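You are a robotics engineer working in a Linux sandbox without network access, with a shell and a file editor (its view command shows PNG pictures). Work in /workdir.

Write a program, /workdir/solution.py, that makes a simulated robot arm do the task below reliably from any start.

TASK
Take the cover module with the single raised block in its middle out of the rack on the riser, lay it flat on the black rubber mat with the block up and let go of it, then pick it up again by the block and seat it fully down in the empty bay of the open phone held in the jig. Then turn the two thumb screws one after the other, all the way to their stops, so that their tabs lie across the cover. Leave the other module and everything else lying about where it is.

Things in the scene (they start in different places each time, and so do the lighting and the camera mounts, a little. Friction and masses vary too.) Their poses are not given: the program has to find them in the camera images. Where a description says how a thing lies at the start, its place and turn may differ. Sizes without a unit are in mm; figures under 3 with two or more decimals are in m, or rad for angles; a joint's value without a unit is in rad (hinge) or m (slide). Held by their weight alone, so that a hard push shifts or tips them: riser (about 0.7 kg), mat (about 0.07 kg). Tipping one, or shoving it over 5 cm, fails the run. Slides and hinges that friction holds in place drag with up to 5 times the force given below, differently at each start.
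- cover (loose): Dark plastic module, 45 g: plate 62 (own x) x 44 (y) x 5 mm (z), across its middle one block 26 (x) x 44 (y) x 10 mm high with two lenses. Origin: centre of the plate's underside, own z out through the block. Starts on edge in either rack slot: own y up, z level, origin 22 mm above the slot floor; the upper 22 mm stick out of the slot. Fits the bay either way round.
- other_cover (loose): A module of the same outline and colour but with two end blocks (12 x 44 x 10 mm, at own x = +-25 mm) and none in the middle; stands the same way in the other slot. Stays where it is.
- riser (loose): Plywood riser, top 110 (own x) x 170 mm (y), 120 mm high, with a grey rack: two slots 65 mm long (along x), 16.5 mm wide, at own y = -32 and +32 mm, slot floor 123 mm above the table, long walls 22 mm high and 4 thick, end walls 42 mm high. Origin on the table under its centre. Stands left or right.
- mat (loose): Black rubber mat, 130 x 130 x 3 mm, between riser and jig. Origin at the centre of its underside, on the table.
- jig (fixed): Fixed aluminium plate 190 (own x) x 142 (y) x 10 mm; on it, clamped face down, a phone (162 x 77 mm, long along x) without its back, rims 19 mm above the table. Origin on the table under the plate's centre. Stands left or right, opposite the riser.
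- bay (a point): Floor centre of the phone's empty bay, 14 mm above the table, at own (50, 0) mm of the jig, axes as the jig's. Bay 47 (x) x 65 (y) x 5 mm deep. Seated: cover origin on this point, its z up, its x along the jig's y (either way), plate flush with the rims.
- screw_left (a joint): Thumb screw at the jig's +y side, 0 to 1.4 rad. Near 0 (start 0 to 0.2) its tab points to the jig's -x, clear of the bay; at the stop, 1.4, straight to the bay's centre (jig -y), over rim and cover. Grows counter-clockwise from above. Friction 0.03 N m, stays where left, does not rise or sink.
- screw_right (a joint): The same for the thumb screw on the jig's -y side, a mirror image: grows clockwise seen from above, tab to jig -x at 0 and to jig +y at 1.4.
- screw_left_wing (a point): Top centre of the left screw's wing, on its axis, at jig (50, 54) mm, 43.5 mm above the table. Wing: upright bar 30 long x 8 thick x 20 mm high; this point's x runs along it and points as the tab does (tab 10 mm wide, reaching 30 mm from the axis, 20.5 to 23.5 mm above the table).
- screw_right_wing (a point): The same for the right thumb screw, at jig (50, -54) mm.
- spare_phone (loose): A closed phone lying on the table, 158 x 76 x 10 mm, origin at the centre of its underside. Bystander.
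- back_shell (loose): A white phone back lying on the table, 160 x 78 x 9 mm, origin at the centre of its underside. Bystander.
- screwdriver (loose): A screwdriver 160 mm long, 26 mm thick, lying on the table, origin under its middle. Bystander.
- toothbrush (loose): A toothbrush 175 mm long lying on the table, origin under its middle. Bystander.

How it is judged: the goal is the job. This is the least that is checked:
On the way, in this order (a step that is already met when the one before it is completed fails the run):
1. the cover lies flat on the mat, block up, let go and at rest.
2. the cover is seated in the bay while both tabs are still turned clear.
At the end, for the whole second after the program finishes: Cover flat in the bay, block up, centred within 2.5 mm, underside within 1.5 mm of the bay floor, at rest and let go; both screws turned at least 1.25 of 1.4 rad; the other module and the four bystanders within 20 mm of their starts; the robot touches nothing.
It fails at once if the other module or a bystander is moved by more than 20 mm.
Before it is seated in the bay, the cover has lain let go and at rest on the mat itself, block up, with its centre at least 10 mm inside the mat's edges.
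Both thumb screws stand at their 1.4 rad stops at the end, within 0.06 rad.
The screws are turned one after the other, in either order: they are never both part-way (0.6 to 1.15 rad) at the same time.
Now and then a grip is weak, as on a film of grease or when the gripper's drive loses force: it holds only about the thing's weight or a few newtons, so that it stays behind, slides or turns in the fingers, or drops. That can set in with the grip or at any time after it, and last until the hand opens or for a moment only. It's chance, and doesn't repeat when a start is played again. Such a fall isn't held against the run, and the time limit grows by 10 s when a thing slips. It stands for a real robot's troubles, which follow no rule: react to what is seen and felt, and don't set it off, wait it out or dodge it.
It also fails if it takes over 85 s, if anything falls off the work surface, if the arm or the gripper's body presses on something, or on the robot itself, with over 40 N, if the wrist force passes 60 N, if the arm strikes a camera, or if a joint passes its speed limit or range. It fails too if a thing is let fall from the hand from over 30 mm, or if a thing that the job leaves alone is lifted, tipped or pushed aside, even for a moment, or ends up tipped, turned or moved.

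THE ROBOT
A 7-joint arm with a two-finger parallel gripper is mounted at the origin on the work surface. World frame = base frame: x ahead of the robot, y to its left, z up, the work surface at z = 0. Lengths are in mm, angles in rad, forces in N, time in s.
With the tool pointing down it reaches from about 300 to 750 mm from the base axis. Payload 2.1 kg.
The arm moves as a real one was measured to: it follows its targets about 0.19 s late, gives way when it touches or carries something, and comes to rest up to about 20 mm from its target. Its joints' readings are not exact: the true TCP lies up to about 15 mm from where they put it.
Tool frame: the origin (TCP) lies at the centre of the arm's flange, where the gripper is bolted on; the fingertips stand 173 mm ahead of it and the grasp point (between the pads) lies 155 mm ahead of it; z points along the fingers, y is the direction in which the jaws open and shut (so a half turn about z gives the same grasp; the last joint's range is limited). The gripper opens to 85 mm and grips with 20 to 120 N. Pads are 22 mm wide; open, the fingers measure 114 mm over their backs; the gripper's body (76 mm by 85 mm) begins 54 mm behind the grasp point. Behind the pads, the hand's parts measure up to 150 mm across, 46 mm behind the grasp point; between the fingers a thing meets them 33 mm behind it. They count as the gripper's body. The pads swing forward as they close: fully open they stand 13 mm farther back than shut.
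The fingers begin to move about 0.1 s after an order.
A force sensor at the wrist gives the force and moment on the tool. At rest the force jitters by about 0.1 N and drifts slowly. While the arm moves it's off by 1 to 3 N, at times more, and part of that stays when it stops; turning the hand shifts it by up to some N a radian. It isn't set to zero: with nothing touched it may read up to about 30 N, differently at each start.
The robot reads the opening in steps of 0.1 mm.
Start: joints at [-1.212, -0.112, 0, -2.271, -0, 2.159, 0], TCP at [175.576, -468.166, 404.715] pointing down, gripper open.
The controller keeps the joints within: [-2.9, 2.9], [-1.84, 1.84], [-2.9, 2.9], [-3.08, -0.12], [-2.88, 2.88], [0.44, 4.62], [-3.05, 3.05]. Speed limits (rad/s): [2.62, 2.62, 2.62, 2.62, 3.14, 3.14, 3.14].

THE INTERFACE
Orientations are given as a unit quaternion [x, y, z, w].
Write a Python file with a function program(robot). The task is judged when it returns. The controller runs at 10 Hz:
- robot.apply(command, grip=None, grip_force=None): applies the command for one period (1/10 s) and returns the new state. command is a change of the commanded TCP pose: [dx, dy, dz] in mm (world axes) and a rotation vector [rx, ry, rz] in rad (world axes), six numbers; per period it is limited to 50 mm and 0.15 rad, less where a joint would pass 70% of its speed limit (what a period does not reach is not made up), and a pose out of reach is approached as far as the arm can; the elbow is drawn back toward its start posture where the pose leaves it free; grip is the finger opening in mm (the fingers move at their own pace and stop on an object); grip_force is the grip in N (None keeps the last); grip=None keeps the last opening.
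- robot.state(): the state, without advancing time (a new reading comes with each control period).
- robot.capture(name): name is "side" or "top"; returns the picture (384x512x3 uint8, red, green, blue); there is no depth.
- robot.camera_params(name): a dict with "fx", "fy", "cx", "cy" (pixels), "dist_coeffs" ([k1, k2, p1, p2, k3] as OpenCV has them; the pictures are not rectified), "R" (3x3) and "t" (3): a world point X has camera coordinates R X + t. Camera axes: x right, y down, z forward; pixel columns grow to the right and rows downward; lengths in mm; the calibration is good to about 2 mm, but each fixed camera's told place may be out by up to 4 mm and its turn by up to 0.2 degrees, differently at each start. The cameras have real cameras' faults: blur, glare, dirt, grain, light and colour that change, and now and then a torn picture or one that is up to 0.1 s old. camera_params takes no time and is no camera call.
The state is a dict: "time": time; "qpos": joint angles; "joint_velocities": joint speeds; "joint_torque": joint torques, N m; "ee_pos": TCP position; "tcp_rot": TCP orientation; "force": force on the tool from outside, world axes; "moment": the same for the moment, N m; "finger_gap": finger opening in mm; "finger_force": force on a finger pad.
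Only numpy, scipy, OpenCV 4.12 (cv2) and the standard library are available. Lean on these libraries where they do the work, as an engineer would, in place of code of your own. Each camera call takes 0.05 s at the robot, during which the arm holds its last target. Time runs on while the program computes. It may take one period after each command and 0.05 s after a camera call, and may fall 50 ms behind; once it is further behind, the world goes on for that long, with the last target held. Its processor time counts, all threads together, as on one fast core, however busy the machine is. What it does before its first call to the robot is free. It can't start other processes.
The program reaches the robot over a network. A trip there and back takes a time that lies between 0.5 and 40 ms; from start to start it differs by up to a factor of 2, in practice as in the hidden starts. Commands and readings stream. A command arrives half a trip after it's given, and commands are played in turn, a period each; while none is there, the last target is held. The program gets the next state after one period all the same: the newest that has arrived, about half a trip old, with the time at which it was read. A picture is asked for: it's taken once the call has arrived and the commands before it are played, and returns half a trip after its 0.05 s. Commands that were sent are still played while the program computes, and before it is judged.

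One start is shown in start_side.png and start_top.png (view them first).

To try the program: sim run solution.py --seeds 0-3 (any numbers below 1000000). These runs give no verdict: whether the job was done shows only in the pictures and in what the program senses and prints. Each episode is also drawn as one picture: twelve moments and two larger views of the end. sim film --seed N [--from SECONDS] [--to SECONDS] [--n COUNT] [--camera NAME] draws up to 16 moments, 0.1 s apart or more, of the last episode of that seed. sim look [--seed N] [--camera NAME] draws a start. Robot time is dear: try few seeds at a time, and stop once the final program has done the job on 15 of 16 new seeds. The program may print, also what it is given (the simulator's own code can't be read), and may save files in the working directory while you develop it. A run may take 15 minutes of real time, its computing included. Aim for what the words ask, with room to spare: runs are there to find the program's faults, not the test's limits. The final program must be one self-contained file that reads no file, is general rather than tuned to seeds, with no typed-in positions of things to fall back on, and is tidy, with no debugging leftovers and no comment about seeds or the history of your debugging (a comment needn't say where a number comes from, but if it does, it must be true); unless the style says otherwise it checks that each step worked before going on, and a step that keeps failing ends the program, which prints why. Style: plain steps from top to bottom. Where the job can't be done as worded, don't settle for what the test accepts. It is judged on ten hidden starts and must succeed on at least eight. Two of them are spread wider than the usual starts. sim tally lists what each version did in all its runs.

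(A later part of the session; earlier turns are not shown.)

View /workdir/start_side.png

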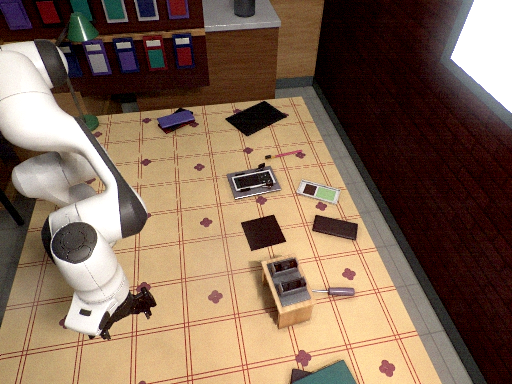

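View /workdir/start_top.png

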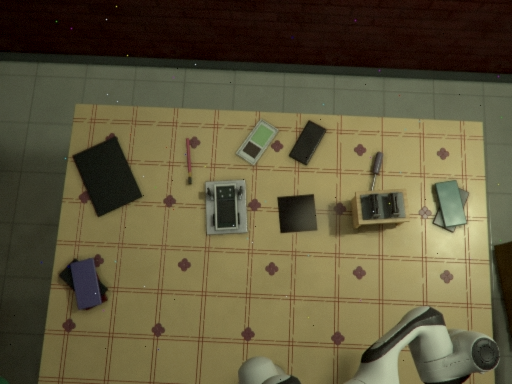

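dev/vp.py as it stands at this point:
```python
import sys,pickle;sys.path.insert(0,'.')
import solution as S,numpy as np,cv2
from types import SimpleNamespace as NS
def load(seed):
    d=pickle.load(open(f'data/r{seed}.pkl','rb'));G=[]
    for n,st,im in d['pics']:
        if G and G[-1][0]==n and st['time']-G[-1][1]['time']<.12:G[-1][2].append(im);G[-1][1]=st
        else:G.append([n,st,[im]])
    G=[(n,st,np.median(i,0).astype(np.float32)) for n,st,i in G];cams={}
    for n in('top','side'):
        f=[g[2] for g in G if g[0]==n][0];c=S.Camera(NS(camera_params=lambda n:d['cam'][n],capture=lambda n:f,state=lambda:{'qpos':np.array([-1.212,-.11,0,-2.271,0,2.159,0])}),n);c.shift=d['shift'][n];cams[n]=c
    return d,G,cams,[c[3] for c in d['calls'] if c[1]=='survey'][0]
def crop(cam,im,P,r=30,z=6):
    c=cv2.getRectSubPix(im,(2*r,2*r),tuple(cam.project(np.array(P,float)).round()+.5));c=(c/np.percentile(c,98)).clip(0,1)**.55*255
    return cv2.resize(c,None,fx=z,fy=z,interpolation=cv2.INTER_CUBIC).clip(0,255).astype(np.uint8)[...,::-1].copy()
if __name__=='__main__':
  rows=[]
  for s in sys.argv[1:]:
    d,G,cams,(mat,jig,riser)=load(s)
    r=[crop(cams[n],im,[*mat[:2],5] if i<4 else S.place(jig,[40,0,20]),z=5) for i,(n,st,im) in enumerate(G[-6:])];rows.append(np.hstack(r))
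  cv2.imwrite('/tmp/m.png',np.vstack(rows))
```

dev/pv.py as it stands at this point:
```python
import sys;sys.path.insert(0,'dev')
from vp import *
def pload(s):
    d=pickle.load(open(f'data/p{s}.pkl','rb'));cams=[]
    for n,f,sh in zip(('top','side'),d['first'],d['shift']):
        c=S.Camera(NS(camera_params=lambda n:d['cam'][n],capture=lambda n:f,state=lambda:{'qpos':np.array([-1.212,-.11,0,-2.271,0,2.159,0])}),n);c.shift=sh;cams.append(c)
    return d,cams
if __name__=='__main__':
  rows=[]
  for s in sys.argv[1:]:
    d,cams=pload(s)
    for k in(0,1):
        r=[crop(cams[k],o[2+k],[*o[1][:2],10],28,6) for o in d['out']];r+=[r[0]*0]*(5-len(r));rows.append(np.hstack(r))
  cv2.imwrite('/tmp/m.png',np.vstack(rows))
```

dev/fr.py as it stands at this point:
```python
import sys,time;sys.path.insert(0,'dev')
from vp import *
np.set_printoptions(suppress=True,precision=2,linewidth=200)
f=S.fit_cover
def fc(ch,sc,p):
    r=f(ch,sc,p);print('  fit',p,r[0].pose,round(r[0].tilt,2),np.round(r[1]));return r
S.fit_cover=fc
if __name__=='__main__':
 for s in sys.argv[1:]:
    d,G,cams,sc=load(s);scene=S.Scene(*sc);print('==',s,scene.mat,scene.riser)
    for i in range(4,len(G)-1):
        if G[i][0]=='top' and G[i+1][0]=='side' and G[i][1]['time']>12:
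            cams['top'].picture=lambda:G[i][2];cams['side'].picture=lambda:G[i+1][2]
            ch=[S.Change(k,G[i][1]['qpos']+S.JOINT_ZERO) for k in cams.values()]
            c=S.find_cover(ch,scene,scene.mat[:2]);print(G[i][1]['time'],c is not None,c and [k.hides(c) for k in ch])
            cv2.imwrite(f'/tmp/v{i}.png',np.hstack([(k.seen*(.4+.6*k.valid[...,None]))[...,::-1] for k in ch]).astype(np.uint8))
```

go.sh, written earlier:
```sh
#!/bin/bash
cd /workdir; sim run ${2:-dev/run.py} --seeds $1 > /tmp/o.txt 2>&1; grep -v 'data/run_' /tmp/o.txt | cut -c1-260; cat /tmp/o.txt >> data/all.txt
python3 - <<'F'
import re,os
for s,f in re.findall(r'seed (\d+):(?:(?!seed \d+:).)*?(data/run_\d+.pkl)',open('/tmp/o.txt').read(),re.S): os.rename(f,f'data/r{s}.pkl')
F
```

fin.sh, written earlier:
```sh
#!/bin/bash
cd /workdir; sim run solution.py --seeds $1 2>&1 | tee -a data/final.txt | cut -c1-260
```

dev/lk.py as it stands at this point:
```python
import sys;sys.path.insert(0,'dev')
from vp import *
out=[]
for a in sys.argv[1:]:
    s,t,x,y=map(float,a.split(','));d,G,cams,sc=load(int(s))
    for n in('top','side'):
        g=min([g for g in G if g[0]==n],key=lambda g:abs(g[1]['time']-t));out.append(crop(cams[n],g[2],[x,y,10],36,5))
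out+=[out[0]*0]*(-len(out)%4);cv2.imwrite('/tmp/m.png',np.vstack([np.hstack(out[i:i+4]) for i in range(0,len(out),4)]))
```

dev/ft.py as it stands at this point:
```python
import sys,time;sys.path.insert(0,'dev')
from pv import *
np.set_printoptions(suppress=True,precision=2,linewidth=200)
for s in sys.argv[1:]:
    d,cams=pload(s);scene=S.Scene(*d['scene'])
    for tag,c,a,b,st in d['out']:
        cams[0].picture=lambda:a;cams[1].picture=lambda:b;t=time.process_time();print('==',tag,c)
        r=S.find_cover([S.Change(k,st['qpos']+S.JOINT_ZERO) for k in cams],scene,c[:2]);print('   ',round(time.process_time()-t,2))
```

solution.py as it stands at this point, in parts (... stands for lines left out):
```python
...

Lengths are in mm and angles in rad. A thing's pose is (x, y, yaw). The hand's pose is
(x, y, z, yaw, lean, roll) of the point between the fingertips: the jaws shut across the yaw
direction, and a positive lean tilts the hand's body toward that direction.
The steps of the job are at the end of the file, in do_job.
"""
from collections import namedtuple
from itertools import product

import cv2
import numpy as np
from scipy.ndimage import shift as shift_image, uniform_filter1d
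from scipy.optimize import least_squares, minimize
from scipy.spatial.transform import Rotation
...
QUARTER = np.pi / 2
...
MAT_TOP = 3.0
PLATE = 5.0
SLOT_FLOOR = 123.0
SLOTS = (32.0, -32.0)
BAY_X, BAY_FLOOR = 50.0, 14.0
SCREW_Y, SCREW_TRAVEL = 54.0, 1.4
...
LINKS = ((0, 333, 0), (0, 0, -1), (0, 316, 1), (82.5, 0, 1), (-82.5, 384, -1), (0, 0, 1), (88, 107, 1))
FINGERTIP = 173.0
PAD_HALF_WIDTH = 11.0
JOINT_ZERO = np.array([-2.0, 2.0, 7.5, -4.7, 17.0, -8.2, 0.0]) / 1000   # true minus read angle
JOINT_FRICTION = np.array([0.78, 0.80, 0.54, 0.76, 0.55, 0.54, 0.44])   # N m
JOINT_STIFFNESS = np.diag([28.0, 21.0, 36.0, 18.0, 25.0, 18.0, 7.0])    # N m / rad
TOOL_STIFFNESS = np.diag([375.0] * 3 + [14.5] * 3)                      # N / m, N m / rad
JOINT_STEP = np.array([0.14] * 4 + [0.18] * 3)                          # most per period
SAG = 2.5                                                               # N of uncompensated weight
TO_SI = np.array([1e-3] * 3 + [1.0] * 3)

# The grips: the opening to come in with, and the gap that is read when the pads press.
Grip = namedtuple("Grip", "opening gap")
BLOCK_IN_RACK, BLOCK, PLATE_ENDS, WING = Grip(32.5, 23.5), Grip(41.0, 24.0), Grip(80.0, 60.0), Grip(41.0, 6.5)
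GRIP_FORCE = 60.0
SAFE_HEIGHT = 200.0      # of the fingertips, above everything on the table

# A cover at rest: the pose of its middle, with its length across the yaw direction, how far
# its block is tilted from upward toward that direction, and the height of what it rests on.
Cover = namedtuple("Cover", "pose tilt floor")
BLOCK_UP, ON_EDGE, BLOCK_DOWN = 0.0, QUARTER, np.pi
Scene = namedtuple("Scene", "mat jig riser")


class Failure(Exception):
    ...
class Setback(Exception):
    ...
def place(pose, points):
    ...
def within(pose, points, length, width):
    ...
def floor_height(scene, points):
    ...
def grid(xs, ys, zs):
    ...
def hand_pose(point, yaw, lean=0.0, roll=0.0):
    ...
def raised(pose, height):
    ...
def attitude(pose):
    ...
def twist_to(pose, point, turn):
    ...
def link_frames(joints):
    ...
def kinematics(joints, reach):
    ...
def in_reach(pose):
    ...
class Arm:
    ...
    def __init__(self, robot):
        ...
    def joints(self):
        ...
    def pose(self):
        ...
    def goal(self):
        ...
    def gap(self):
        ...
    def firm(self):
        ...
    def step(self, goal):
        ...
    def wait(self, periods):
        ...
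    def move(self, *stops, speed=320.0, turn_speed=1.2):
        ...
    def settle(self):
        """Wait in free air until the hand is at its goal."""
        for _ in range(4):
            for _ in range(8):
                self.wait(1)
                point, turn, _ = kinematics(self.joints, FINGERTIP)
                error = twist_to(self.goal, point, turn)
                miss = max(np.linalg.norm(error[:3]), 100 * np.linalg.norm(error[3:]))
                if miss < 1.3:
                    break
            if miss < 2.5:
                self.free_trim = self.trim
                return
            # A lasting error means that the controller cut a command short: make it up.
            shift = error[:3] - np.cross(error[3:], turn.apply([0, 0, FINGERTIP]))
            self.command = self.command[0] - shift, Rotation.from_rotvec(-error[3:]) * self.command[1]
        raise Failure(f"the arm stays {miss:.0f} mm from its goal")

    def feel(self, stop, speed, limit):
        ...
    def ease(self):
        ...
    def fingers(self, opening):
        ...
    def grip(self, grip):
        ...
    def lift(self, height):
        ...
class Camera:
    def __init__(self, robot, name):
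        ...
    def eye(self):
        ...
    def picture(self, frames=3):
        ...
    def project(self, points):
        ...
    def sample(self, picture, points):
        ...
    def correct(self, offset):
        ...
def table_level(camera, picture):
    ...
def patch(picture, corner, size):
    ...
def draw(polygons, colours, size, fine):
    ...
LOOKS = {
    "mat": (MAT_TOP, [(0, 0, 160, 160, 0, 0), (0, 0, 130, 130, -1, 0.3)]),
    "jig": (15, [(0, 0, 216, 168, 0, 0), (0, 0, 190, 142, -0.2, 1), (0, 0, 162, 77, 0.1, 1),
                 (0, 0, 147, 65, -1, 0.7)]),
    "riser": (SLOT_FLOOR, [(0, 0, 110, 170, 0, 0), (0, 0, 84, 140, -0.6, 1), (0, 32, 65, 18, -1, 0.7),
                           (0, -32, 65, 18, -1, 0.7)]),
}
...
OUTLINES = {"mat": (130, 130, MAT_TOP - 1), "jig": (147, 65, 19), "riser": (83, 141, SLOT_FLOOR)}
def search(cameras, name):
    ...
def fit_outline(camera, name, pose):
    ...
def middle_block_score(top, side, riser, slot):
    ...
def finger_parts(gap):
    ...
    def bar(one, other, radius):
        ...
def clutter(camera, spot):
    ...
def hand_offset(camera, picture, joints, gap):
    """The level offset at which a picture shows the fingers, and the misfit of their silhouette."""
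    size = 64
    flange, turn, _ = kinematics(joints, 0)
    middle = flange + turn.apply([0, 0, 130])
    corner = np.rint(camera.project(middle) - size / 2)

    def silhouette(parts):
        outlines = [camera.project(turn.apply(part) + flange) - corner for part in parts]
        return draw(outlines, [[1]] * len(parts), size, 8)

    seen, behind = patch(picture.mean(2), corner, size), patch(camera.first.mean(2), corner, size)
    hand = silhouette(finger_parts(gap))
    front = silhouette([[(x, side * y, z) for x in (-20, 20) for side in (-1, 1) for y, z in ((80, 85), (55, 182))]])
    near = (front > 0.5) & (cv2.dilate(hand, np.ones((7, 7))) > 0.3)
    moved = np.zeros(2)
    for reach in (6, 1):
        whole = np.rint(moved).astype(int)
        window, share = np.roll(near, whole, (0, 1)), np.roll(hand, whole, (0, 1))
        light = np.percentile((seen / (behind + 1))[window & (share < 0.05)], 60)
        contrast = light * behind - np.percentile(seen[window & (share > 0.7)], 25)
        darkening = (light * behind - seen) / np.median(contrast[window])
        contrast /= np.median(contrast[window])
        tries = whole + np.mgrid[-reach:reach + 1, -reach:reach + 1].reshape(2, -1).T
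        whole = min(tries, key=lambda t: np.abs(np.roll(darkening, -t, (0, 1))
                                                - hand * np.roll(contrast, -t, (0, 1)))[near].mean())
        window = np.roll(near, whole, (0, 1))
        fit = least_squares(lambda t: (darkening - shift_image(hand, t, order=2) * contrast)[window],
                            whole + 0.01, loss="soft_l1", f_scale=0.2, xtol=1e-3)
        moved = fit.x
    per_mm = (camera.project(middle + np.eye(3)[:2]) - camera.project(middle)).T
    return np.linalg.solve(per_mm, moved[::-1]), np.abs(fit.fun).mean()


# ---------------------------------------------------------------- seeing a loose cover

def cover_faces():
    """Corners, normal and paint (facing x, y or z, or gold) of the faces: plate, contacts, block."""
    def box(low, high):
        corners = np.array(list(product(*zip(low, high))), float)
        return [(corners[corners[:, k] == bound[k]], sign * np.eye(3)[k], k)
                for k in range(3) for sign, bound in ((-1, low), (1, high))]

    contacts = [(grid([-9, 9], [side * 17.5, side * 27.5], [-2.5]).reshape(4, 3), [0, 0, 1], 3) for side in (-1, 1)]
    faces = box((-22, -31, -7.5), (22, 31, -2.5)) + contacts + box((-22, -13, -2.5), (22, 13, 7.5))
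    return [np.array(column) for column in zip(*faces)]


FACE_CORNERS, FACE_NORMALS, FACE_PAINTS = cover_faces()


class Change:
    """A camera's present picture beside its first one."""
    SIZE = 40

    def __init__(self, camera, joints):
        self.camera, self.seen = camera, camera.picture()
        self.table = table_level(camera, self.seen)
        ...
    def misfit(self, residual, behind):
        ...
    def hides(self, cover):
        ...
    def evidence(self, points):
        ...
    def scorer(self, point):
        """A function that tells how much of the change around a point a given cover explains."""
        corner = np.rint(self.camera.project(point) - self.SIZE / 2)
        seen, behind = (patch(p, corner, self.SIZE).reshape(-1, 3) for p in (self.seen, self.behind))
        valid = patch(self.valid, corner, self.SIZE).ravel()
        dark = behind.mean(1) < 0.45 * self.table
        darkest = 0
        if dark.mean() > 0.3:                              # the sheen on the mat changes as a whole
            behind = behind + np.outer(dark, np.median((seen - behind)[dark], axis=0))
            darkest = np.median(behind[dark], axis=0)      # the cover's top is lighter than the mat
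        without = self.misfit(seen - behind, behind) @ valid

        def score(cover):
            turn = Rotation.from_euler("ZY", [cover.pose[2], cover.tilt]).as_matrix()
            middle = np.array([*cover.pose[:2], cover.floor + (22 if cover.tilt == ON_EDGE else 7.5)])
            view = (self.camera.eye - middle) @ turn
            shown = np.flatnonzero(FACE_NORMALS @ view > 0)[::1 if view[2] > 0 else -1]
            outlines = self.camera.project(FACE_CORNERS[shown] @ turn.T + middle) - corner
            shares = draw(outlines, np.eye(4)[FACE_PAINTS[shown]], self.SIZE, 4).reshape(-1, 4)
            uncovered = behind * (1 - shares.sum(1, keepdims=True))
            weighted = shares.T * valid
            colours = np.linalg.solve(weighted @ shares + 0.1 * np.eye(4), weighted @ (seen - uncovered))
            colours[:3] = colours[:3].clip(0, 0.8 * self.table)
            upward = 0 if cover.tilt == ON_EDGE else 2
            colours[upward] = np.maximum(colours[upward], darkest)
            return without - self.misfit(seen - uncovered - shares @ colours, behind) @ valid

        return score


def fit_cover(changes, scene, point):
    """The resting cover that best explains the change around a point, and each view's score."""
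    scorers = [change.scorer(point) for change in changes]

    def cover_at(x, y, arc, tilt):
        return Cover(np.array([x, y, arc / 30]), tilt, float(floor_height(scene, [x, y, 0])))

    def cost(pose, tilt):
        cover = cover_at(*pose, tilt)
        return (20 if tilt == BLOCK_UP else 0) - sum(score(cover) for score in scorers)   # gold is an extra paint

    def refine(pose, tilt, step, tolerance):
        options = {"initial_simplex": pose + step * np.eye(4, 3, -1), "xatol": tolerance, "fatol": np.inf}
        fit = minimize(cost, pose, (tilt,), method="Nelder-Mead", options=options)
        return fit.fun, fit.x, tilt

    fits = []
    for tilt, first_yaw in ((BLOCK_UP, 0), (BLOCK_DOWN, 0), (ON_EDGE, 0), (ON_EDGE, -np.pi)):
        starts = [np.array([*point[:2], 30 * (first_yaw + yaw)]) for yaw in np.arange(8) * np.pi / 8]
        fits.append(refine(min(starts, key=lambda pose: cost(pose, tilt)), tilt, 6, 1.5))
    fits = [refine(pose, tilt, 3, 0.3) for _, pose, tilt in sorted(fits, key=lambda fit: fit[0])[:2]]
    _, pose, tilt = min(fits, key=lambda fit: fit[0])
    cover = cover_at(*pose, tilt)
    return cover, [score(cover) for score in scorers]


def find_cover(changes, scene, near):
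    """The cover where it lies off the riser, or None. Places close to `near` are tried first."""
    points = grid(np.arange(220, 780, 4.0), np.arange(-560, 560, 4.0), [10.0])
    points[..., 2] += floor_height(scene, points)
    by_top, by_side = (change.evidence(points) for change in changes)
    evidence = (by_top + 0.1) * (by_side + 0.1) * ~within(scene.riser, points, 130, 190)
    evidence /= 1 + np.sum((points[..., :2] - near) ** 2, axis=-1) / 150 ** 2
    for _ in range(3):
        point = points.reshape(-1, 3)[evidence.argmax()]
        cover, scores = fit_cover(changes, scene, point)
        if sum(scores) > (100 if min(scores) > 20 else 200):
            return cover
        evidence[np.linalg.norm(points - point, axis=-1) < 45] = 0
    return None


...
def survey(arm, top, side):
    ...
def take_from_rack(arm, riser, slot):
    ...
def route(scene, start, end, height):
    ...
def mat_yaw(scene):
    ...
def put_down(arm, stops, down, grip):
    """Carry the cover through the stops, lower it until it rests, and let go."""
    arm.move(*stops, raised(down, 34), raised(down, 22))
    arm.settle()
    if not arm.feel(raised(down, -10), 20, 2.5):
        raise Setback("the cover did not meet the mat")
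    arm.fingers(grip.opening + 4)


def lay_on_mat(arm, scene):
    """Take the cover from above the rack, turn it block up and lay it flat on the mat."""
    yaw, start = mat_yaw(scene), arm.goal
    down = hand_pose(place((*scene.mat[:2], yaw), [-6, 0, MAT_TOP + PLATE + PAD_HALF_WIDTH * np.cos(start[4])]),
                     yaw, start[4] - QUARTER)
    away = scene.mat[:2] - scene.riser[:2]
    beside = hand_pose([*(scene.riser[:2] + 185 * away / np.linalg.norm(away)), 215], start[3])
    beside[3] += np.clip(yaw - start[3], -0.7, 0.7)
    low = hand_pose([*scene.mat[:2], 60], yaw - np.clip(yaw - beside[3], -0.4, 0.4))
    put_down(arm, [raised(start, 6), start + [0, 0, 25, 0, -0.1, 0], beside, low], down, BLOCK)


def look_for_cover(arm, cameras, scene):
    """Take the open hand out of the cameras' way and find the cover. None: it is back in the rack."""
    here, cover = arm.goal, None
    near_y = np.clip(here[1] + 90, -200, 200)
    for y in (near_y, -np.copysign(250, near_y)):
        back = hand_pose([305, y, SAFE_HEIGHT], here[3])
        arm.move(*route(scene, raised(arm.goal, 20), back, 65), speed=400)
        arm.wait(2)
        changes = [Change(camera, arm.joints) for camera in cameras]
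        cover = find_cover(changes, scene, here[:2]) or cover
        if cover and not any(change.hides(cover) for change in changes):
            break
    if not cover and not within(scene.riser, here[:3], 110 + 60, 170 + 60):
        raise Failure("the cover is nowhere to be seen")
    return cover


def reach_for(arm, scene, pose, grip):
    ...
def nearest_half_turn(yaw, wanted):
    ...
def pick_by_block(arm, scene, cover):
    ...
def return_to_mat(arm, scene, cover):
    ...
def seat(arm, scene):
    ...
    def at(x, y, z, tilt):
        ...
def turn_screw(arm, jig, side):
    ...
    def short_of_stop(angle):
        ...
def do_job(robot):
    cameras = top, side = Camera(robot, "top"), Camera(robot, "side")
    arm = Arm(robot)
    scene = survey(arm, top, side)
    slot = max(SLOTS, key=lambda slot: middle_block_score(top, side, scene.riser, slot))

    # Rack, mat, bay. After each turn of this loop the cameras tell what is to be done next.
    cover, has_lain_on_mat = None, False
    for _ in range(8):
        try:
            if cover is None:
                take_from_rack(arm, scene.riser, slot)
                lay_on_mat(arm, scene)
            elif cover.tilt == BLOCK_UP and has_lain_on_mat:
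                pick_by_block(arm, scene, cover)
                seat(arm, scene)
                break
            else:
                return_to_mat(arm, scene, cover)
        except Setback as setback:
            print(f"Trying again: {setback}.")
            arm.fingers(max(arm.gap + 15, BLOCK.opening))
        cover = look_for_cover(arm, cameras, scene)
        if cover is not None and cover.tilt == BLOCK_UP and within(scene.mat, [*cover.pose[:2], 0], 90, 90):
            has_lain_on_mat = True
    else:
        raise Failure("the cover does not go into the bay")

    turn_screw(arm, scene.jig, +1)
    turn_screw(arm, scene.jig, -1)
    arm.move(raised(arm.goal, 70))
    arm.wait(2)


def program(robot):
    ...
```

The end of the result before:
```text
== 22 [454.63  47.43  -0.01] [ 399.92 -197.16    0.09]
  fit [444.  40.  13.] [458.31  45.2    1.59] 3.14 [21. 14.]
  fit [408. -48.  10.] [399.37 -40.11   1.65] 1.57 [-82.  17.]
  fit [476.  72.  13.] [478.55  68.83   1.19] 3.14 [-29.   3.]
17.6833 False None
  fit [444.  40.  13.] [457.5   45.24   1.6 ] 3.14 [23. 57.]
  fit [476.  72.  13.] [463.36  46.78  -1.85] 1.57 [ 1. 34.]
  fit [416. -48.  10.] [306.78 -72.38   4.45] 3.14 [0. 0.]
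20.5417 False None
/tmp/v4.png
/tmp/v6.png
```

```bash
cd /workdir && cat > dev/q.py <<'F'
import sys;sys.path.insert(0,'dev')
from vp import *
np.set_printoptions(suppress=True,precision=1,linewidth=250)
d,G,cams,sc=load(sys.argv[1]);scene=S.Scene(*sc)
i=4
cams['top'].picture=lambda:G[i][2];cams['side'].picture=lambda:G[i+1][2]
ch=[S.Change(k,G[i][1]['qpos']+S.JOINT_ZERO) for k in cams.values()]
P=np.array([*scene.mat[:2],5]);rows=[]
for k in ch:
    c=np.rint(k.camera.project(P)-20)
    a,b,f=[S.patch(p,c,40) for p in(k.seen,k.behind,k.camera.first)];v=S.patch(k.valid,c,40)
    m=k.misfit(a-b,b);print(k.table,v.mean(),np.median(b[12:28,12:28],(0,1)),np.median(a[16:24,16:24],(0,1)))
    rows.append(np.hstack([(x/255).clip(0,1)**.6*255 for x in(a,b,f)]+[np.dstack([m*60]*3),np.dstack([v*255]*3)]))
cv2.imwrite('/tmp/m.png',cv2.resize(np.vstack(rows).clip(0,255).astype(np.uint8)[...,::-1],None,fx=7,fy=7,interpolation=cv2.INTER_NEAREST))
for yaw in (1.2,1.4,1.6):
  print(yaw,[round(k.scorer(P)(S.Cover(np.array([455,47,yaw]),0.,3.))) for k in ch])
F
python3 dev/q.py 22
```

View /tmp/m.png

```text
85.0 0.99125 [55.1 49.3 43.1] [62.  55.  49.5]
137.61377 1.0 [12.  11.1 10.7] [24.  25.  22.5]
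1.2 [9, -28]
1.4 [12, -10]
1.6 [21, 19]
```

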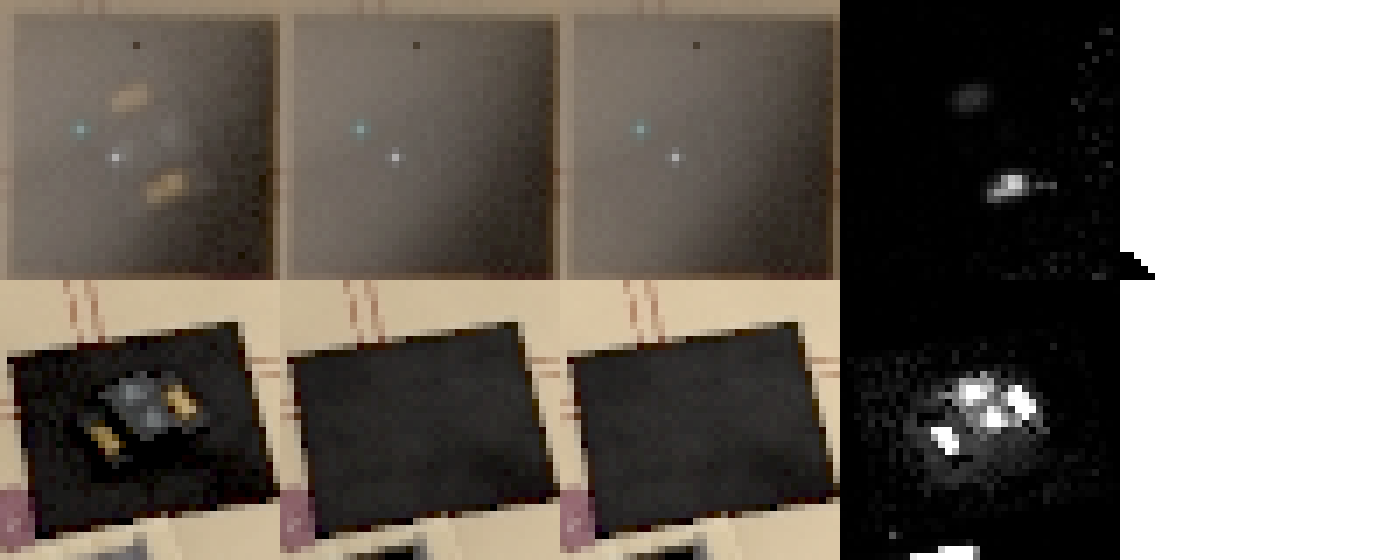

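```bash
cd /workdir && python3 - <<'F'
s=open('solution.py').read()
def rep(a,b):
    global s
    assert s.count(a)==1,(a,s.count(a))
    s=s.replace(a,b)
rep(s[s.index("def cover_faces"):s.index("class Change")],'''PLASTIC_TOP, PLASTIC_SIDE, GOLD, GLASS = range(4)


def cover_faces():
    """Corners, normal and paint of a cover's faces: plate, contacts, block, lenses."""
    def box(low, high):
        corners = np.array(list(product(*zip(low, high))), float)
        return [(corners[corners[:, k] == bound[k]], sign * np.eye(3)[k], PLASTIC_SIDE)
                for k in range(3) for sign, bound in ((-1, low), (1, high))]

    def pair(xs, ys, z, paint):
        return [(grid(side * np.array(xs), side * np.array(ys), [z]).reshape(4, 3), [0, 0, 1], paint)
                for side in (-1, 1)]

    faces = (box((-22, -31, -7.5), (22, 31, -2.5)) + pair([-9, 9], [17.5, 27.5], -2.5, GOLD)
             + box((-22, -13, -2.5), (22, 13, 7.5)) + pair([4, 18], [-7, 7], 7.5, GLASS))
    return [np.array(column) for column in zip(*faces)]


FACE_CORNERS, FACE_NORMALS, FACE_PAINTS = cover_faces()


''')
rep('''        darkest = 0
''','')
rep('''            darkest = np.median(behind[dark], axis=0)      # the cover's top is lighter than the mat
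''','')
rep('''            upward = 0 if cover.tilt == ON_EDGE else 2
            colours[upward] = np.maximum(colours[upward], darkest)
''','')
rep('''            shares = draw(outlines, np.eye(4)[FACE_PAINTS[shown]], self.SIZE, 4).reshape(-1, 4)
''','''            on_top = (FACE_PAINTS == PLASTIC_SIDE) & (FACE_NORMALS @ turn[2] > 0.5)
            paints = np.where(on_top, PLASTIC_TOP, FACE_PAINTS)[shown]
            shares = draw(outlines, np.eye(4)[paints], self.SIZE, 4).reshape(-1, 4)
''')
rep("colours[:3] = colours[:3].clip(0, 0.8 * self.table)","colours[:GOLD] = colours[:GOLD].clip(0, 0.8 * self.table)")
rep(s[s.index("def fit_cover"):s.index("def find_cover")],'''def merit(scorers, cover):
    """How well a cover explains both views. With the block up, two more paints are free to fit."""
    return sum(score(cover) for score in scorers) - (20 if cover.tilt == BLOCK_UP else 0)


def refine(scorers, scene, cover, step, tolerance):
    """Shift and turn a cover until it best explains both views."""
    def moved(by):
        pose = cover.pose + by * [1, 1, 1 / 30]
        return Cover(pose, cover.tilt, float(floor_height(scene, [*pose[:2], 0])))

    options = {"initial_simplex": step * np.eye(4, 3, -1), "xatol": tolerance, "fatol": np.inf}
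    return moved(minimize(lambda by: -merit(scorers, moved(by)), np.zeros(3),
                          method="Nelder-Mead", options=options).x)


def confirm_cover(changes, scene, expected):
    """The cover if it is seen close to where it is expected, or None."""
    scorers = [change.scorer([*expected.pose[:2], expected.floor + 10]) for change in changes]
    cover = refine(scorers, scene, expected, 2, 0.3)
    close = np.linalg.norm((cover.pose - expected.pose) * [1, 1, 30]) < 7
    return cover if close and merit(scorers, cover) > 15 else None


def fit_cover(changes, scene, point):
    """The resting cover that best explains the change around a point, and each view's score."""
    scorers = [change.scorer(point) for change in changes]
    rate, floor = partial(merit, scorers), float(floor_height(scene, point))
    fits = []
    for tilt, first_yaw in ((BLOCK_UP, 0), (BLOCK_DOWN, 0), (ON_EDGE, 0), (ON_EDGE, -np.pi)):
        starts = [Cover(np.r_[point[:2], first_yaw + yaw], tilt, floor) for yaw in np.arange(8) * np.pi / 8]
        starts = [refine(scorers, scene, start, 6, 3) for start in sorted(starts, key=rate)[-2:]]
        fits.append(max(starts, key=rate))
    cover = max((refine(scorers, scene, fit, 3, 0.3) for fit in sorted(fits, key=rate)[-3:]), key=rate)
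    return cover, [score(cover) for score in scorers]


''')
rep("from itertools import product","from functools import partial\nfrom itertools import product")
open('solution.py','w').write(s)
F
sed -i 's/^from pv import \*/from pv import *\nimport fr/' dev/ft.py
cat >> dev/fr.py <<'F'
            m=scene.mat;e=S.Cover(np.r_[m[:2],S.mat_yaw(scene)],0.,3.);c=S.confirm_cover(ch,scene,e)
            print('     confirm',c and (c.pose-e.pose,[round(k.scorer([*m[:2],13])(c)) for k in ch]))
F
export OMP_NUM_THREADS=1; python3 dev/fr.py 22 2 3 5 19 20 7 8; python3 dev/ft.py 9 10 11 21 20 | cut -c1-120
```

```text
== 22 [454.63  47.43  -0.01] [ 399.92 -197.16    0.09]
  fit [444.  40.  13.] [450.79  27.12  -3.13] 1.57 [-11.  60.]
  fit [408. -48.  10.] [402.94 -40.03   1.65] 1.57 [-80.  20.]
  fit [476.  72.  13.] [451.68  46.57  -0.22] 1.57 [-2. 26.]
17.6833 False None
     confirm (array([ 1.87, -1.42, -0.01]), [46, 182])
  fit [444.  40.  13.] [456.83  45.5    1.57] 3.14 [21. 58.]
  fit [476.  72.  13.] [453.78  44.44   1.93] 1.57 [30. 16.]
  fit [416. -48.  10.] [300.   -20.     3.18] 3.14 [0. 0.]
20.5417 False None
     confirm (array([ 1.6, -1.4, -0. ]), [53, 223])
== 2 [576.08 -36.73  -0.03] [523.91 216.15  -0.25]
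  fit [576. -32.  13.] [576.54 -35.01   1.23] 0.0 [329.   0.]
18.9833 True [np.True_, np.True_]
     confirm (array([ 0.45,  1.87, -0.01]), [330, 0])
  fit [588.  92.  10.] [584.46  87.79   1.78] 3.14 [345.   0.]
20.9917 True [np.True_, np.True_]
     confirm (array([0.93, 1.44, 0.03]), [0, 126])
  fit [ 568. -320.   29.] [ 567.83 -327.83    2.74] 3.14 [ 33. 136.]
51.6 True [np.False_, np.False_]
     confirm None
== 3 [557.67 -22.94  -0.03] [ 507.71 -286.28    0.05]
  fit [560. -20.  13.] [557.62 -21.59   1.78] 0.0 [295. 260.]
27.25 True [np.False_, np.False_]
     confirm (array([-0.01,  1.6 , -0.  ]), [292, 260])
== 5 [588.41 -30.93   0.18] [642.32 206.54   0.17]
  fit [588. -32.  13.] [588.26 -29.88   1.26] 0.0 [388. 467.]
18.5667 True [np.False_, np.False_]
     confirm (array([-0.09,  1.3 ,  0.01]), [390, 466])
== 19 [555.87 -93.57  -0.04] [ 455.89 -364.4    -0.26]
  fit [560. -96.  13.] [556.81 -94.29   1.68] 0.0 [378. 179.]
17.975 True [np.False_, np.False_]
     confirm (array([ 0.83, -0.7 ,  0.02]), [378, 179])
== 20 [558.3  -92.67  -0.08] [ 509.58 -384.69    0.02]
  fit [552. -92.  13.] [557.14 -92.59   1.69] 0.0 [444. 191.]
18.4167 True [np.False_, np.False_]
     confirm (array([-1.03,  0.08,  0.  ]), [444, 190])
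== 7 [546.79  50.07  -0.1 ] [ 485.81 -188.02   -0.16]
  fit [512. -96.  10.] [ 498.8  -103.23    1.4 ] 1.57 [-82. 165.]
  fit [468. -84.  10.] [ 477.38 -101.7    -2.06] 1.57 [-74.  66.]
  fit [316. 344.  10.] [315.28 346.44   2.53] 0.0 [548.   0.]
14.1167 True [np.False_, np.True_]
     confirm None
  fit [512. -96.  10.] [ 500.49 -103.46    1.4 ] 1.57 [-85. 163.]
  fit [468. -84.  10.] [466.52 -93.29  -2.89] 1.57 [-87.  33.]
  fit [316. 344.  10.] [315.03 346.17   2.55] 0.0 [538.   0.]
15.275 True [np.False_, np.True_]
     confirm None
== 8 [483.3  -10.55  -0.13] [453.72 289.41   0.17]
  fit [448. -52.  13.] [479.25 -46.47   1.46] 3.14 [46. -3.]
  fit [496. -52.  13.] [493.17 -48.38   1.43] 3.14 [39. -2.]
  fit [376. 112.  10.] [371.14 130.06  -0.15] 0.0 [ 73. 489.]
14.1833 True [np.True_, np.False_]
     confirm None
  fit [372. 112.  10.] [370.46 116.27   2.96] 0.0 [542. 500.]
20.7083 True [np.True_, np.False_]
     confirm None
  fit [480. -12.  13.] [480.79 -10.88   2.98] 0.0 [324. 256.]
31.2833 True [np.False_, np.False_]
     confirm None
== edge mat [531.3  -22.68   1.57   1.57   3.  ]
  fit [536. -24.  13.] [531.57 -20.15   1.58] 1.57 [ 66. 199.]
    0.52
== edge mat [512.08 -10.6   -1.3    1.57   3.  ]
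  fit [516.  -8.  13.] [512.08  -8.95  -1.3 ] 1.57 [78. 96.]
    0.55
== down mat [531.3    3.42   1.57   3.14   3.  ]
  fit [528.   0.  13.] [529.2    1.68   1.58] 3.14 [236. 339.]
    0.77
== rolled [531.3  -17.28   0.     0.     3.  ]
  fit [524.   0.  13.] [525.95   2.9    1.82] 0.0 [307. 199.]
    0.78
== edge mat [546.08   2.09  -1.57   1.57   3.  ]
  fit [548.  -8.  13.] [558.19 -14.44  -1.6 ] 1.57 [67. 11.]
  fit [516. -40.  13.] [512.34 -53.12  -1.81] 1.57 [-5. 61.]
  fit [560.  36.  13.] [561.56 -25.83   2.82] 1.57 [56. 11.]
    2.09
== edge mat [546.64 -18.74   0.87   1.57   3.  ]
  fit [548. -20.  13.] [542.83 -19.89   0.86] 1.57 [120.  25.]
    0.67
== down mat [546.08 -24.01  -1.57   3.14   3.  ]
  fit [544. -24.  13.] [543.2  -22.44   1.57] 3.14 [537. 207.]
    0.65
== rolled [546.08  -3.31   0.     0.     3.  ]
  fit [544. -24.  13.] [539.76 -21.33   1.29] 0.0 [423. 152.]
    0.72
== edge mat [624.05  46.87  -1.57   1.57   3.  ]
  fit [632.  48.  13.] [625.35  48.58  -1.58] 1.57 [69. 98.]
    0.63
== edge mat [624.82  47.8    1.47   1.57   3.  ]
  fit [624.  40.  13.] [625.25  47.09   1.46] 1.57 [ 54. 174.]
    0.6
== down mat [624.05  20.77  -1.57   3.14   3.  ]
  fit [608.   8.  13.] [621.4   18.02   1.58] 3.14 [ 24. 314.]
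    0.75
== rolled [624.05  41.47   0.     0.     3.  ]
  fit [624.  20.  13.] [619.91  22.63   1.37] 0.0 [176. 163.]
    0.95
== edge table [457.86 -17.01  -1.57   1.57   0.  ]
  fit [456. -16.  10.] [459.34 -17.74  -1.52] 1.57 [134. 583.]
    0.64
== edge mat [602.78  26.94  -1.52   1.57   3.  ]
  fit [604.  32.  13.] [604.79  28.8   -1.53] 1.57 [143. 179.]
    0.81
== down mat [582.86 -13.61  -1.57   3.14   3.  ]
  fit [584. -12.  13.] [584.96 -11.04   1.62] 3.14 [678. 421.]
    0.47
== down table [457.86 -22.91   0.47   3.14   0.  ]
  fit [456. -28.  10.] [456.21 -27.3    0.47] 3.14 [565. 655.]
    0.93
== edge mat? [582.86   7.09   1.57   1.57   3.  ]
  fit [584. -24.  13.] [583.93 -24.69   1.57] 0.0 [526. 318.]
    0.9
== edge table [433.34 -68.75   1.57   1.57   0.  ]
  fit [520. -84.  13.] [ 518.41 -116.14    3.03] 3.14 [118.   8.]
  fit [ 508. -128.   13.] [ 517.72 -121.33   -0.07] 3.14 [106.   5.]
  fit [532. -40.  13.] [523.03 -76.48   3.24] 3.14 [84.  8.]
    3.09
== edge mat [557.76 -89.66   0.91   1.57   3.  ]
  fit [ 516. -104.   13.] [ 518.19 -120.89    3.04] 3.14 [68.  8.]
  fit [528. -60.  13.] [ 529.54 -105.09    2.35] 3.14 [42.  5.]
  fit [560. -92.  13.] [ 517.87 -117.96    3.12] 3.14 [67. 10.]
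    2.0
== down mat [558.34 -72.15   1.57   3.14   3.  ]
  fit [ 512. -116.   13.] [ 518.35 -115.74   -0.07] 3.14 [62. 11.]
  fit [524. -72.  13.] [ 519.58 -107.34    3.05] 3.14 [66. 12.]
  fit [ 556. -104.   13.] [ 518.42 -115.58    3.11] 3.14 [70. 13.]
    2.2
== down table [433.34 -62.85   0.69   3.14   0.  ]
  fit [ 516. -100.   13.] [ 520.16 -120.07   -0.25] 3.14 [72.  7.]
  fit [528. -56.  13.] [531.64 -94.26   2.19] 3.14 [44.  3.]
  fit [ 504. -144.   13.] [ 520.79 -119.84   -0.29] 3.14 [50.  5.]
    2.36
== edge mat? [558.34 -92.85  -1.57   1.57   3.  ]
  fit [520. -96.  13.] [ 517.73 -115.87    3.1 ] 3.14 [173.  11.]
  fit [520. -48.  13.] [519.16 -84.32   3.08] 3.14 [116.   7.]
  fit [ 508. -140.   13.] [ 518.09 -120.84   -0.13] 3.14 [117.   9.]
    2.55
```

```bash
cd /workdir && python3 - <<'F'
s=open('solution.py').read()
def rep(a,b):
    global s
    assert s.count(a)==1,(a,s.count(a))
    s=s.replace(a,b)
rep('''        starts = [Cover(np.r_[point[:2], first_yaw + yaw], tilt, floor) for yaw in np.arange(8) * np.pi / 8]
        starts = [refine(scorers, scene, start, 6, 3) for start in sorted(starts, key=rate)[-2:]]
''','''        poses = [*point[:2], first_yaw] + grid([-9, 0, 9], [-9, 0, 9], np.arange(8) * np.pi / 8).reshape(-1, 3)
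        starts = sorted((Cover(pose, tilt, floor) for pose in poses), key=rate)[-2:]
        starts = [refine(scorers, scene, start, 5, 2) for start in starts]
''')
# lay-down returns what the hand knows
rep('''    """Carry the cover through the stops, lower it until it rests, and let go."""''',
'''    """Carry the cover through the stops, lower it until it rests, and let go.

    Returns whether it was still held firmly and met the mat at the expected height.
    """''')
rep('''    arm.fingers(grip.opening + 4)
''','''    as_planned = arm.firm and abs(arm.pose[2] - down[2]) < 4
    arm.fingers(grip.opening + 4)
    return as_planned
''')
rep('''    """Take the cover from above the rack, turn it block up and lay it flat on the mat."""''',
'''    """Turn the cover block up and lay it flat on the mat. Returns how it should lie, if that is known."""''')
rep('''    put_down(arm, [raised(start, 6), start + [0, 0, 25, 0, -0.1, 0], beside, low], down, BLOCK)
''','''    if put_down(arm, [raised(start, 6), start + [0, 0, 25, 0, -0.1, 0], beside, low], down, BLOCK):
        return Cover(np.r_[scene.mat[:2], yaw], BLOCK_UP, MAT_TOP)
    return None
''')
rep("def look_for_cover(arm, cameras, scene):","def look_for_cover(arm, cameras, scene, expected):")
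rep('''        cover = find_cover(changes, scene, here[:2]) or cover
''','''        if expected and (confirmed := confirm_cover(changes, scene, expected)):
            return confirmed
        cover = find_cover(changes, scene, here[:2]) or cover
''')
rep('''    for _ in range(8):
        try:
            if cover is None:
                take_from_rack(arm, scene.riser, slot)
                lay_on_mat(arm, scene)
''','''    for _ in range(8):
        expected = None
        try:
            if cover is None:
                take_from_rack(arm, scene.riser, slot)
                expected = lay_on_mat(arm, scene)
''')
rep("look_for_cover(arm, cameras, scene)\n","look_for_cover(arm, cameras, scene, expected)\n")
open('solution.py','w').write(s)
F
export OMP_NUM_THREADS=1; python3 dev/fr.py 22 7 8; python3 dev/ft.py 9 10 11 21 | cut -c1-120; grep -h ' put ' data/all.txt | cut -c1-100
```

```text
== 22 [454.63  47.43  -0.01] [ 399.92 -197.16    0.09]
  fit [444.  40.  13.] [455.82  45.72   1.94] 0.0 [ 48. 178.]
17.6833 True [np.False_, np.False_]
     confirm (array([ 1.87, -1.42, -0.01]), [46, 182])
  fit [444.  40.  13.] [456.24  46.16   1.93] 0.0 [ 53. 222.]
20.5417 True [np.False_, np.False_]
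     confirm (array([ 1.6, -1.4, -0. ]), [53, 223])
== 7 [546.79  50.07  -0.1 ] [ 485.81 -188.02   -0.16]
  fit [512. -96.  10.] [ 499.48 -103.19    1.39] 1.57 [-82. 164.]
  fit [468. -84.  10.] [ 497.9 -103.1    1.4] 1.57 [-82. 166.]
  fit [316. 344.  10.] [315.11 346.35   2.53] 0.0 [548.   0.]
14.1167 True [np.False_, np.True_]
     confirm None
  fit [512. -96.  10.] [ 499.07 -103.21    1.4 ] 1.57 [-85. 163.]
  fit [468. -84.  10.] [ 498.54 -103.2     1.4 ] 1.57 [-84. 164.]
  fit [316. 344.  10.] [315.28 346.35   2.54] 0.0 [538.   0.]
15.275 True [np.False_, np.True_]
     confirm None
== 8 [483.3  -10.55  -0.13] [453.72 289.41   0.17]
  fit [448. -52.  13.] [479.06 -46.03   1.46] 3.14 [45. -3.]
  fit [496. -52.  13.] [493.03 -48.31   1.43] 3.14 [39. -2.]
  fit [376. 112.  10.] [371.06 130.05  -0.15] 0.0 [ 73. 489.]
14.1833 True [np.True_, np.False_]
     confirm None
  fit [372. 112.  10.] [370.53 116.11  -0.17] 0.0 [542. 501.]
20.7083 True [np.True_, np.False_]
     confirm None
  fit [480. -12.  13.] [480.81 -10.89  -0.17] 0.0 [324. 257.]
31.2833 True [np.False_, np.False_]
     confirm None
== edge mat [531.3  -22.68   1.57   1.57   3.  ]
  fit [536. -24.  13.] [531.48 -19.89   1.58] 1.57 [ 67. 198.]
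    1.06
== edge mat [512.08 -10.6   -1.3    1.57   3.  ]
  fit [516.  -8.  13.] [512.05  -9.23  -1.3 ] 1.57 [75. 99.]
    0.85
== down mat [531.3    3.42   1.57   3.14   3.  ]
  fit [528.   0.  13.] [529.13   1.58   1.57] 3.14 [236. 339.]
    0.96
== rolled [531.3  -17.28   0.     0.     3.  ]
  fit [524.   0.  13.] [526.08   2.69   1.81] 0.0 [305. 199.]
    0.89
== edge mat [546.08   2.09  -1.57   1.57   3.  ]
  fit [548.  -8.  13.] [545.64   3.08  -1.58] 1.57 [100.  12.]
  fit [516. -40.  13.] [512.65 -52.11  -1.81] 1.57 [-4. 60.]
  fit [560.  36.  13.] [546.53   6.93   1.93] 1.57 [47. 10.]
    3.17
== edge mat [546.64 -18.74   0.87   1.57   3.  ]
  fit [548. -20.  13.] [542.76 -19.74   0.86] 1.57 [121.  25.]
    1.09
== down mat [546.08 -24.01  -1.57   3.14   3.  ]
  fit [544. -24.  13.] [543.36 -22.5    1.59] 3.14 [537. 208.]
    1.09
== rolled [546.08  -3.31   0.     0.     3.  ]
  fit [544. -24.  13.] [539.71 -21.25   1.29] 0.0 [422. 154.]
    1.07
== edge mat [624.05  46.87  -1.57   1.57   3.  ]
  fit [632.  48.  13.] [625.17  48.6   -1.56] 1.57 [69. 99.]
    1.24
== edge mat [624.82  47.8    1.47   1.57   3.  ]
  fit [624.  40.  13.] [625.9   46.6    1.48] 1.57 [ 56. 172.]
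    1.22
== down mat [624.05  20.77  -1.57   3.14   3.  ]
  fit [608.   8.  13.] [621.48  18.1    1.58] 3.14 [ 24. 315.]
    1.09
== rolled [624.05  41.47   0.     0.     3.  ]
  fit [624.  20.  13.] [620.06  22.73   1.37] 0.0 [175. 163.]
    1.0
== edge table [457.86 -17.01  -1.57   1.57   0.  ]
  fit [456. -16.  10.] [459.93 -17.99  -1.49] 1.57 [134. 585.]
    1.0
== edge mat [602.78  26.94  -1.52   1.57   3.  ]
  fit [604.  32.  13.] [604.25  28.7   -1.52] 1.57 [143. 182.]
    1.31
== down mat [582.86 -13.61  -1.57   3.14   3.  ]
  fit [584. -12.  13.] [584.73 -11.04   1.62] 3.14 [676. 422.]
    1.23
== down table [457.86 -22.91   0.47   3.14   0.  ]
  fit [456. -28.  10.] [456.81 -27.15   0.49] 3.14 [565. 654.]
    1.05
== edge mat? [582.86   7.09   1.57   1.57   3.  ]
  fit [584. -24.  13.] [584.48 -24.97   1.58] 0.0 [525. 320.]
    1.2
    put False [ -7.61 -17.02  -9.49   0.     0.02   0.  ]
    put False [ -7.24 -16.74 -11.02   0.01   0.01  -0.  ]
    put False [ -7.63 -17.08  -9.11   0.     0.     0.  ]
    put True [ -5.85 -16.24  -4.62  -0.     0.    -0.  ]
    put False [ -3.07 -14.79 -15.28   0.08   0.04  -0.06]
    put True [ 1.21  0.27 -0.66 -0.    0.    0.  ]
    put True [ 0.97 -0.27 -2.27  0.   -0.    0.  ]
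    put True [-0.49 -0.28 -1.97  0.   -0.   -0.  ]
    put True [ 0.7  -0.07  0.46  0.   -0.   -0.  ]
    put True [-0.35  0.6   2.92 -0.02  0.    0.02]
    24.7 put [-0.23  0.55  0.92 -0.    0.    0.  ] 59.02368128299713
    15.2 put [-0.28  0.59  3.14 -0.   -0.    0.  ] 59.12455201148987
    15.5 put [ 0.28 -0.08  3.44 -0.   -0.    0.  ] 59.11645648651756
    16.3 put [-0.08  0.29  3.31 -0.   -0.    0.  ] 59.25184965133667
    15.8 put [ 0.04  0.29 -1.08 -0.   -0.    0.  ] 59.1196147411938
    16.2 put [-0.13  0.38  0.38 -0.    0.    0.  ] 59.39749896526337
    29.2 put [-0.43  0.66  0.84  0.    0.    0.  ] 63.84419918060303
    16.1 put [-0.32  0.16 -0.5  -0.    0.   -0.  ] 59.268901348114014
    38.3 put [-0.51  0.01 -5.56  0.    0.   -0.  ] 64.63646374410018
    67.5 put [ 0.6   0.27 -2.11 -0.    0.   -0.01] 64.79989617015235
    put True [-0.86  0.16 -1.31  0.01 -0.    0.01]
    put True [-0.18  0.36  0.3  -0.    0.    0.  ]
    put True [-0.23 -0.4  -0.13  0.    0.    0.  ]
    put [-0.35  0.39 -2.3  -0.    0.    0.  ] 64.77435533109201
    put True [-0.07  0.44 -0.   -0.    0.    0.  ]
    put True [ 0.77  0.92  5.25  0.   -0.   -0.  ]
    put True [-0.56 -0.89 -2.03 -0.   -0.   -0.  ]
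    put [-0.27  0.05 -1.78 -0.   -0.    0.  ] 65.02970823581563
    put True [ 0.08  0.27  0.53 -0.    0.    0.  ]
    put True [-0.13  0.8   1.36  0.   -0.    0.  ]
    put True [-0.42 -1.17 -0.4   0.   -0.01 -0.  ]
    put [ 0.16  0.37 -3.42 -0.   -0.    0.  ] 64.58850502967834
```

```bash
cd /workdir && sed -i 's/abs(arm.pose\[2\] - down\[2\]) < 4$/abs(arm.pose[2] - down[2]) < 6/' solution.py && dev/go.sh 22 dev/off.py
```

```text
seed 22: ran (58.18 s, 2.13 s of it while the program computed)
  peaks (forces smoothed over 0.04 s; joint_speed as a share of its limit): {'wrist_N': 15.08, 'joint_speed': 0.62}
  printed:
    30.0 seat raised Setback("the plate is 4.9 mm off the rims' height")
    30.0 Trying again: the plate is 4.9 mm off the rims' height.
    56.9 Done: the cover is seated and both screws are at their stops.
seed 22 drawn, picture: /workdir/pics/film_50_22.png
1 run
```

View /workdir/pics/film_50_22.png

```bash
cd /workdir && sim film --help 2>&1 | head -30; sim run --help 2>&1 | head -30
```

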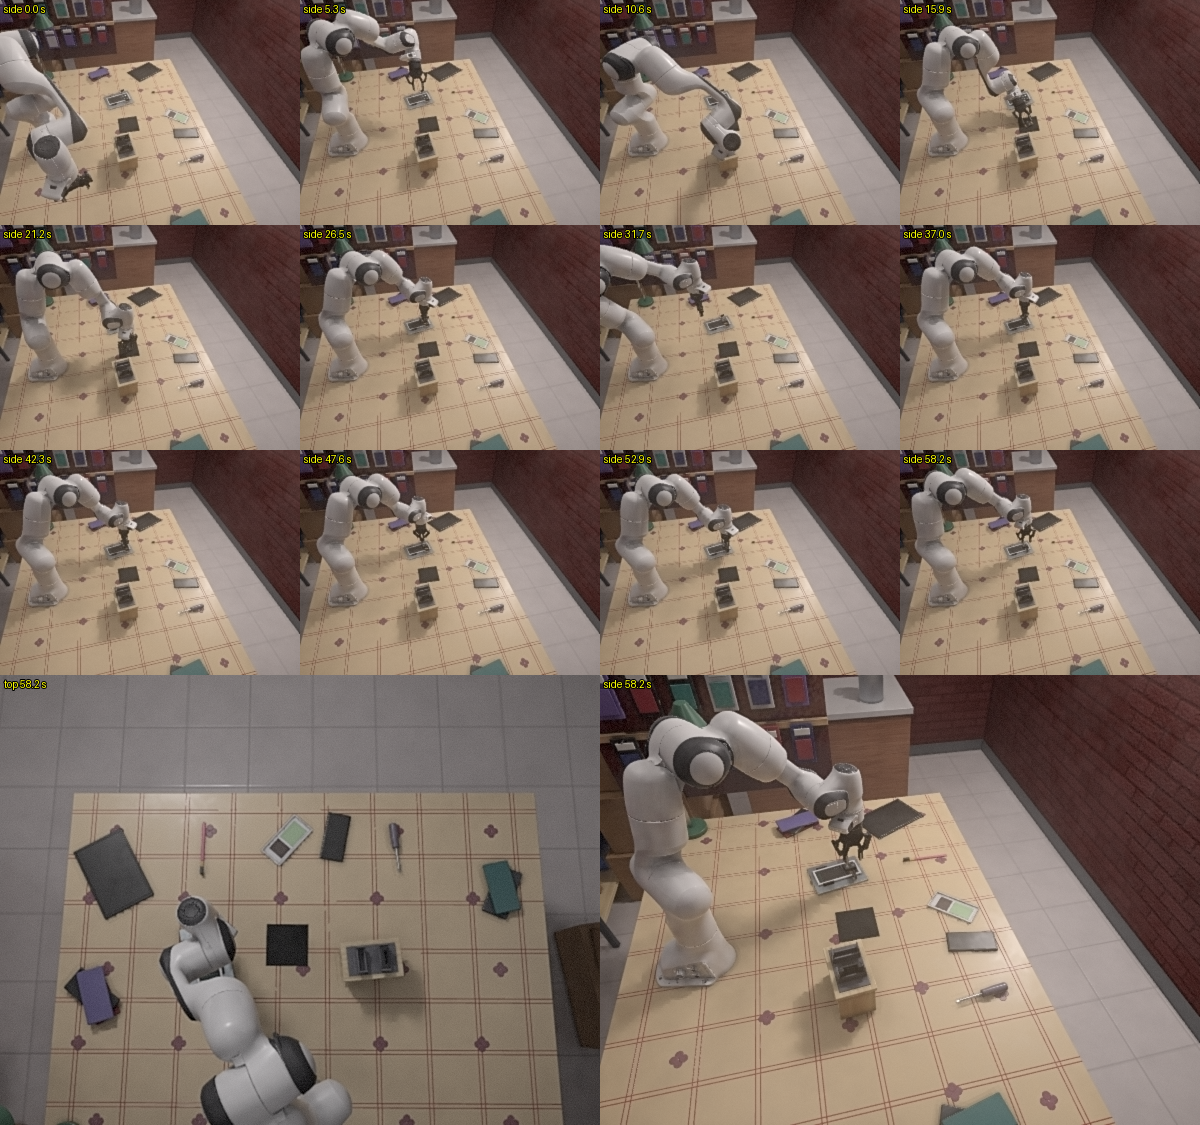

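```text
usage: sim film [-h] [--seed SEED] [--from START] [--to STOP] [--n N]
                [--camera CAMERA]

options:
  -h, --help       show this help message and exit
  --seed SEED
  --from START
  --to STOP
  --n N
  --camera CAMERA
usage: sim run [-h] [--seeds SEEDS] [--film] program

positional arguments:
  program

options:
  -h, --help     show this help message and exit
  --seeds SEEDS
  --film
```

```bash
cd /workdir && python3 - <<'F'
s=open('solution.py').read()
def rep(a,b):
    global s
    assert s.count(a)==1,(a,s.count(a))
    s=s.replace(a,b)
rep('''    arm.move(raised(arm.goal, 70))
    arm.wait(2)
''','''    arm.move(raised(arm.goal, 90), hand_pose([STAND_BACK, 0, SAFE_HEIGHT], arm.goal[3]))
    arm.wait(2)
''')
rep('''SAFE_HEIGHT = 200.0      # of the fingertips, above everything on the table
''','''SAFE_HEIGHT = 200.0      # of the fingertips, above everything on the table
STAND_BACK = 305.0       # the hand's x when it is to be out of the cameras' way
''')
rep("hand_pose([305, y, SAFE_HEIGHT]","hand_pose([STAND_BACK, y, SAFE_HEIGHT]")
rep('''    front = silhouette([[(x, side * y, z) for x in (-20, 20) for side in (-1, 1) for y, z in ((80, 85), (55, 182))]])
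''','''    front = silhouette([[(x, y, z) for x in (-20, 20) for y, z in ((-80, 85), (80, 85), (-55, 182), (55, 182))]])
''')
open('solution.py','w').write(s)
F
awk 'length>115{print FILENAME": "FNR": "length}' solution.py; dev/fin.sh 100-103
```

```text
seed 100: ran (46.86 s, 0.83 s of it while the program computed)
  peaks (forces smoothed over 0.04 s; joint_speed as a share of its limit): {'wrist_N': 13.35, 'joint_speed': 0.71}
  printed:
    Done: the cover is seated and both screws are at their stops.
seed 101: ran (45.83 s, 0.99 s of it while the program computed)
  peaks (forces smoothed over 0.04 s; joint_speed as a share of its limit): {'wrist_N': 13.38, 'joint_speed': 0.57}
  printed:
    Done: the cover is seated and both screws are at their stops.
seed 102: ran (49.95 s, 1.11 s of it while the program computed)
  peaks (forces smoothed over 0.04 s; joint_speed as a share of its limit): {'wrist_N': 16.12, 'joint_speed': 0.71}
  printed:
    Gripping again: the grip went weak.
    Done: the cover is seated and both screws are at their stops.
seed 103: ran (45.18 s, 0.63 s of it while the program computed)
  peaks (forces smoothed over 0.04 s; joint_speed as a share of its limit): {'wrist_N': 13.69, 'joint_speed': 0.67}
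  printed:
    Done: the cover is seated and both screws are at their stops.
seed 100 drawn, picture: /workdir/pics/film_54_100.png
seed 101 drawn, picture: /workdir/pics/film_54_101.png
seed 102 drawn, picture: /workdir/pics/film_54_102.png
seed 103 drawn, picture: /workdir/pics/film_54_103.png
4 run
```

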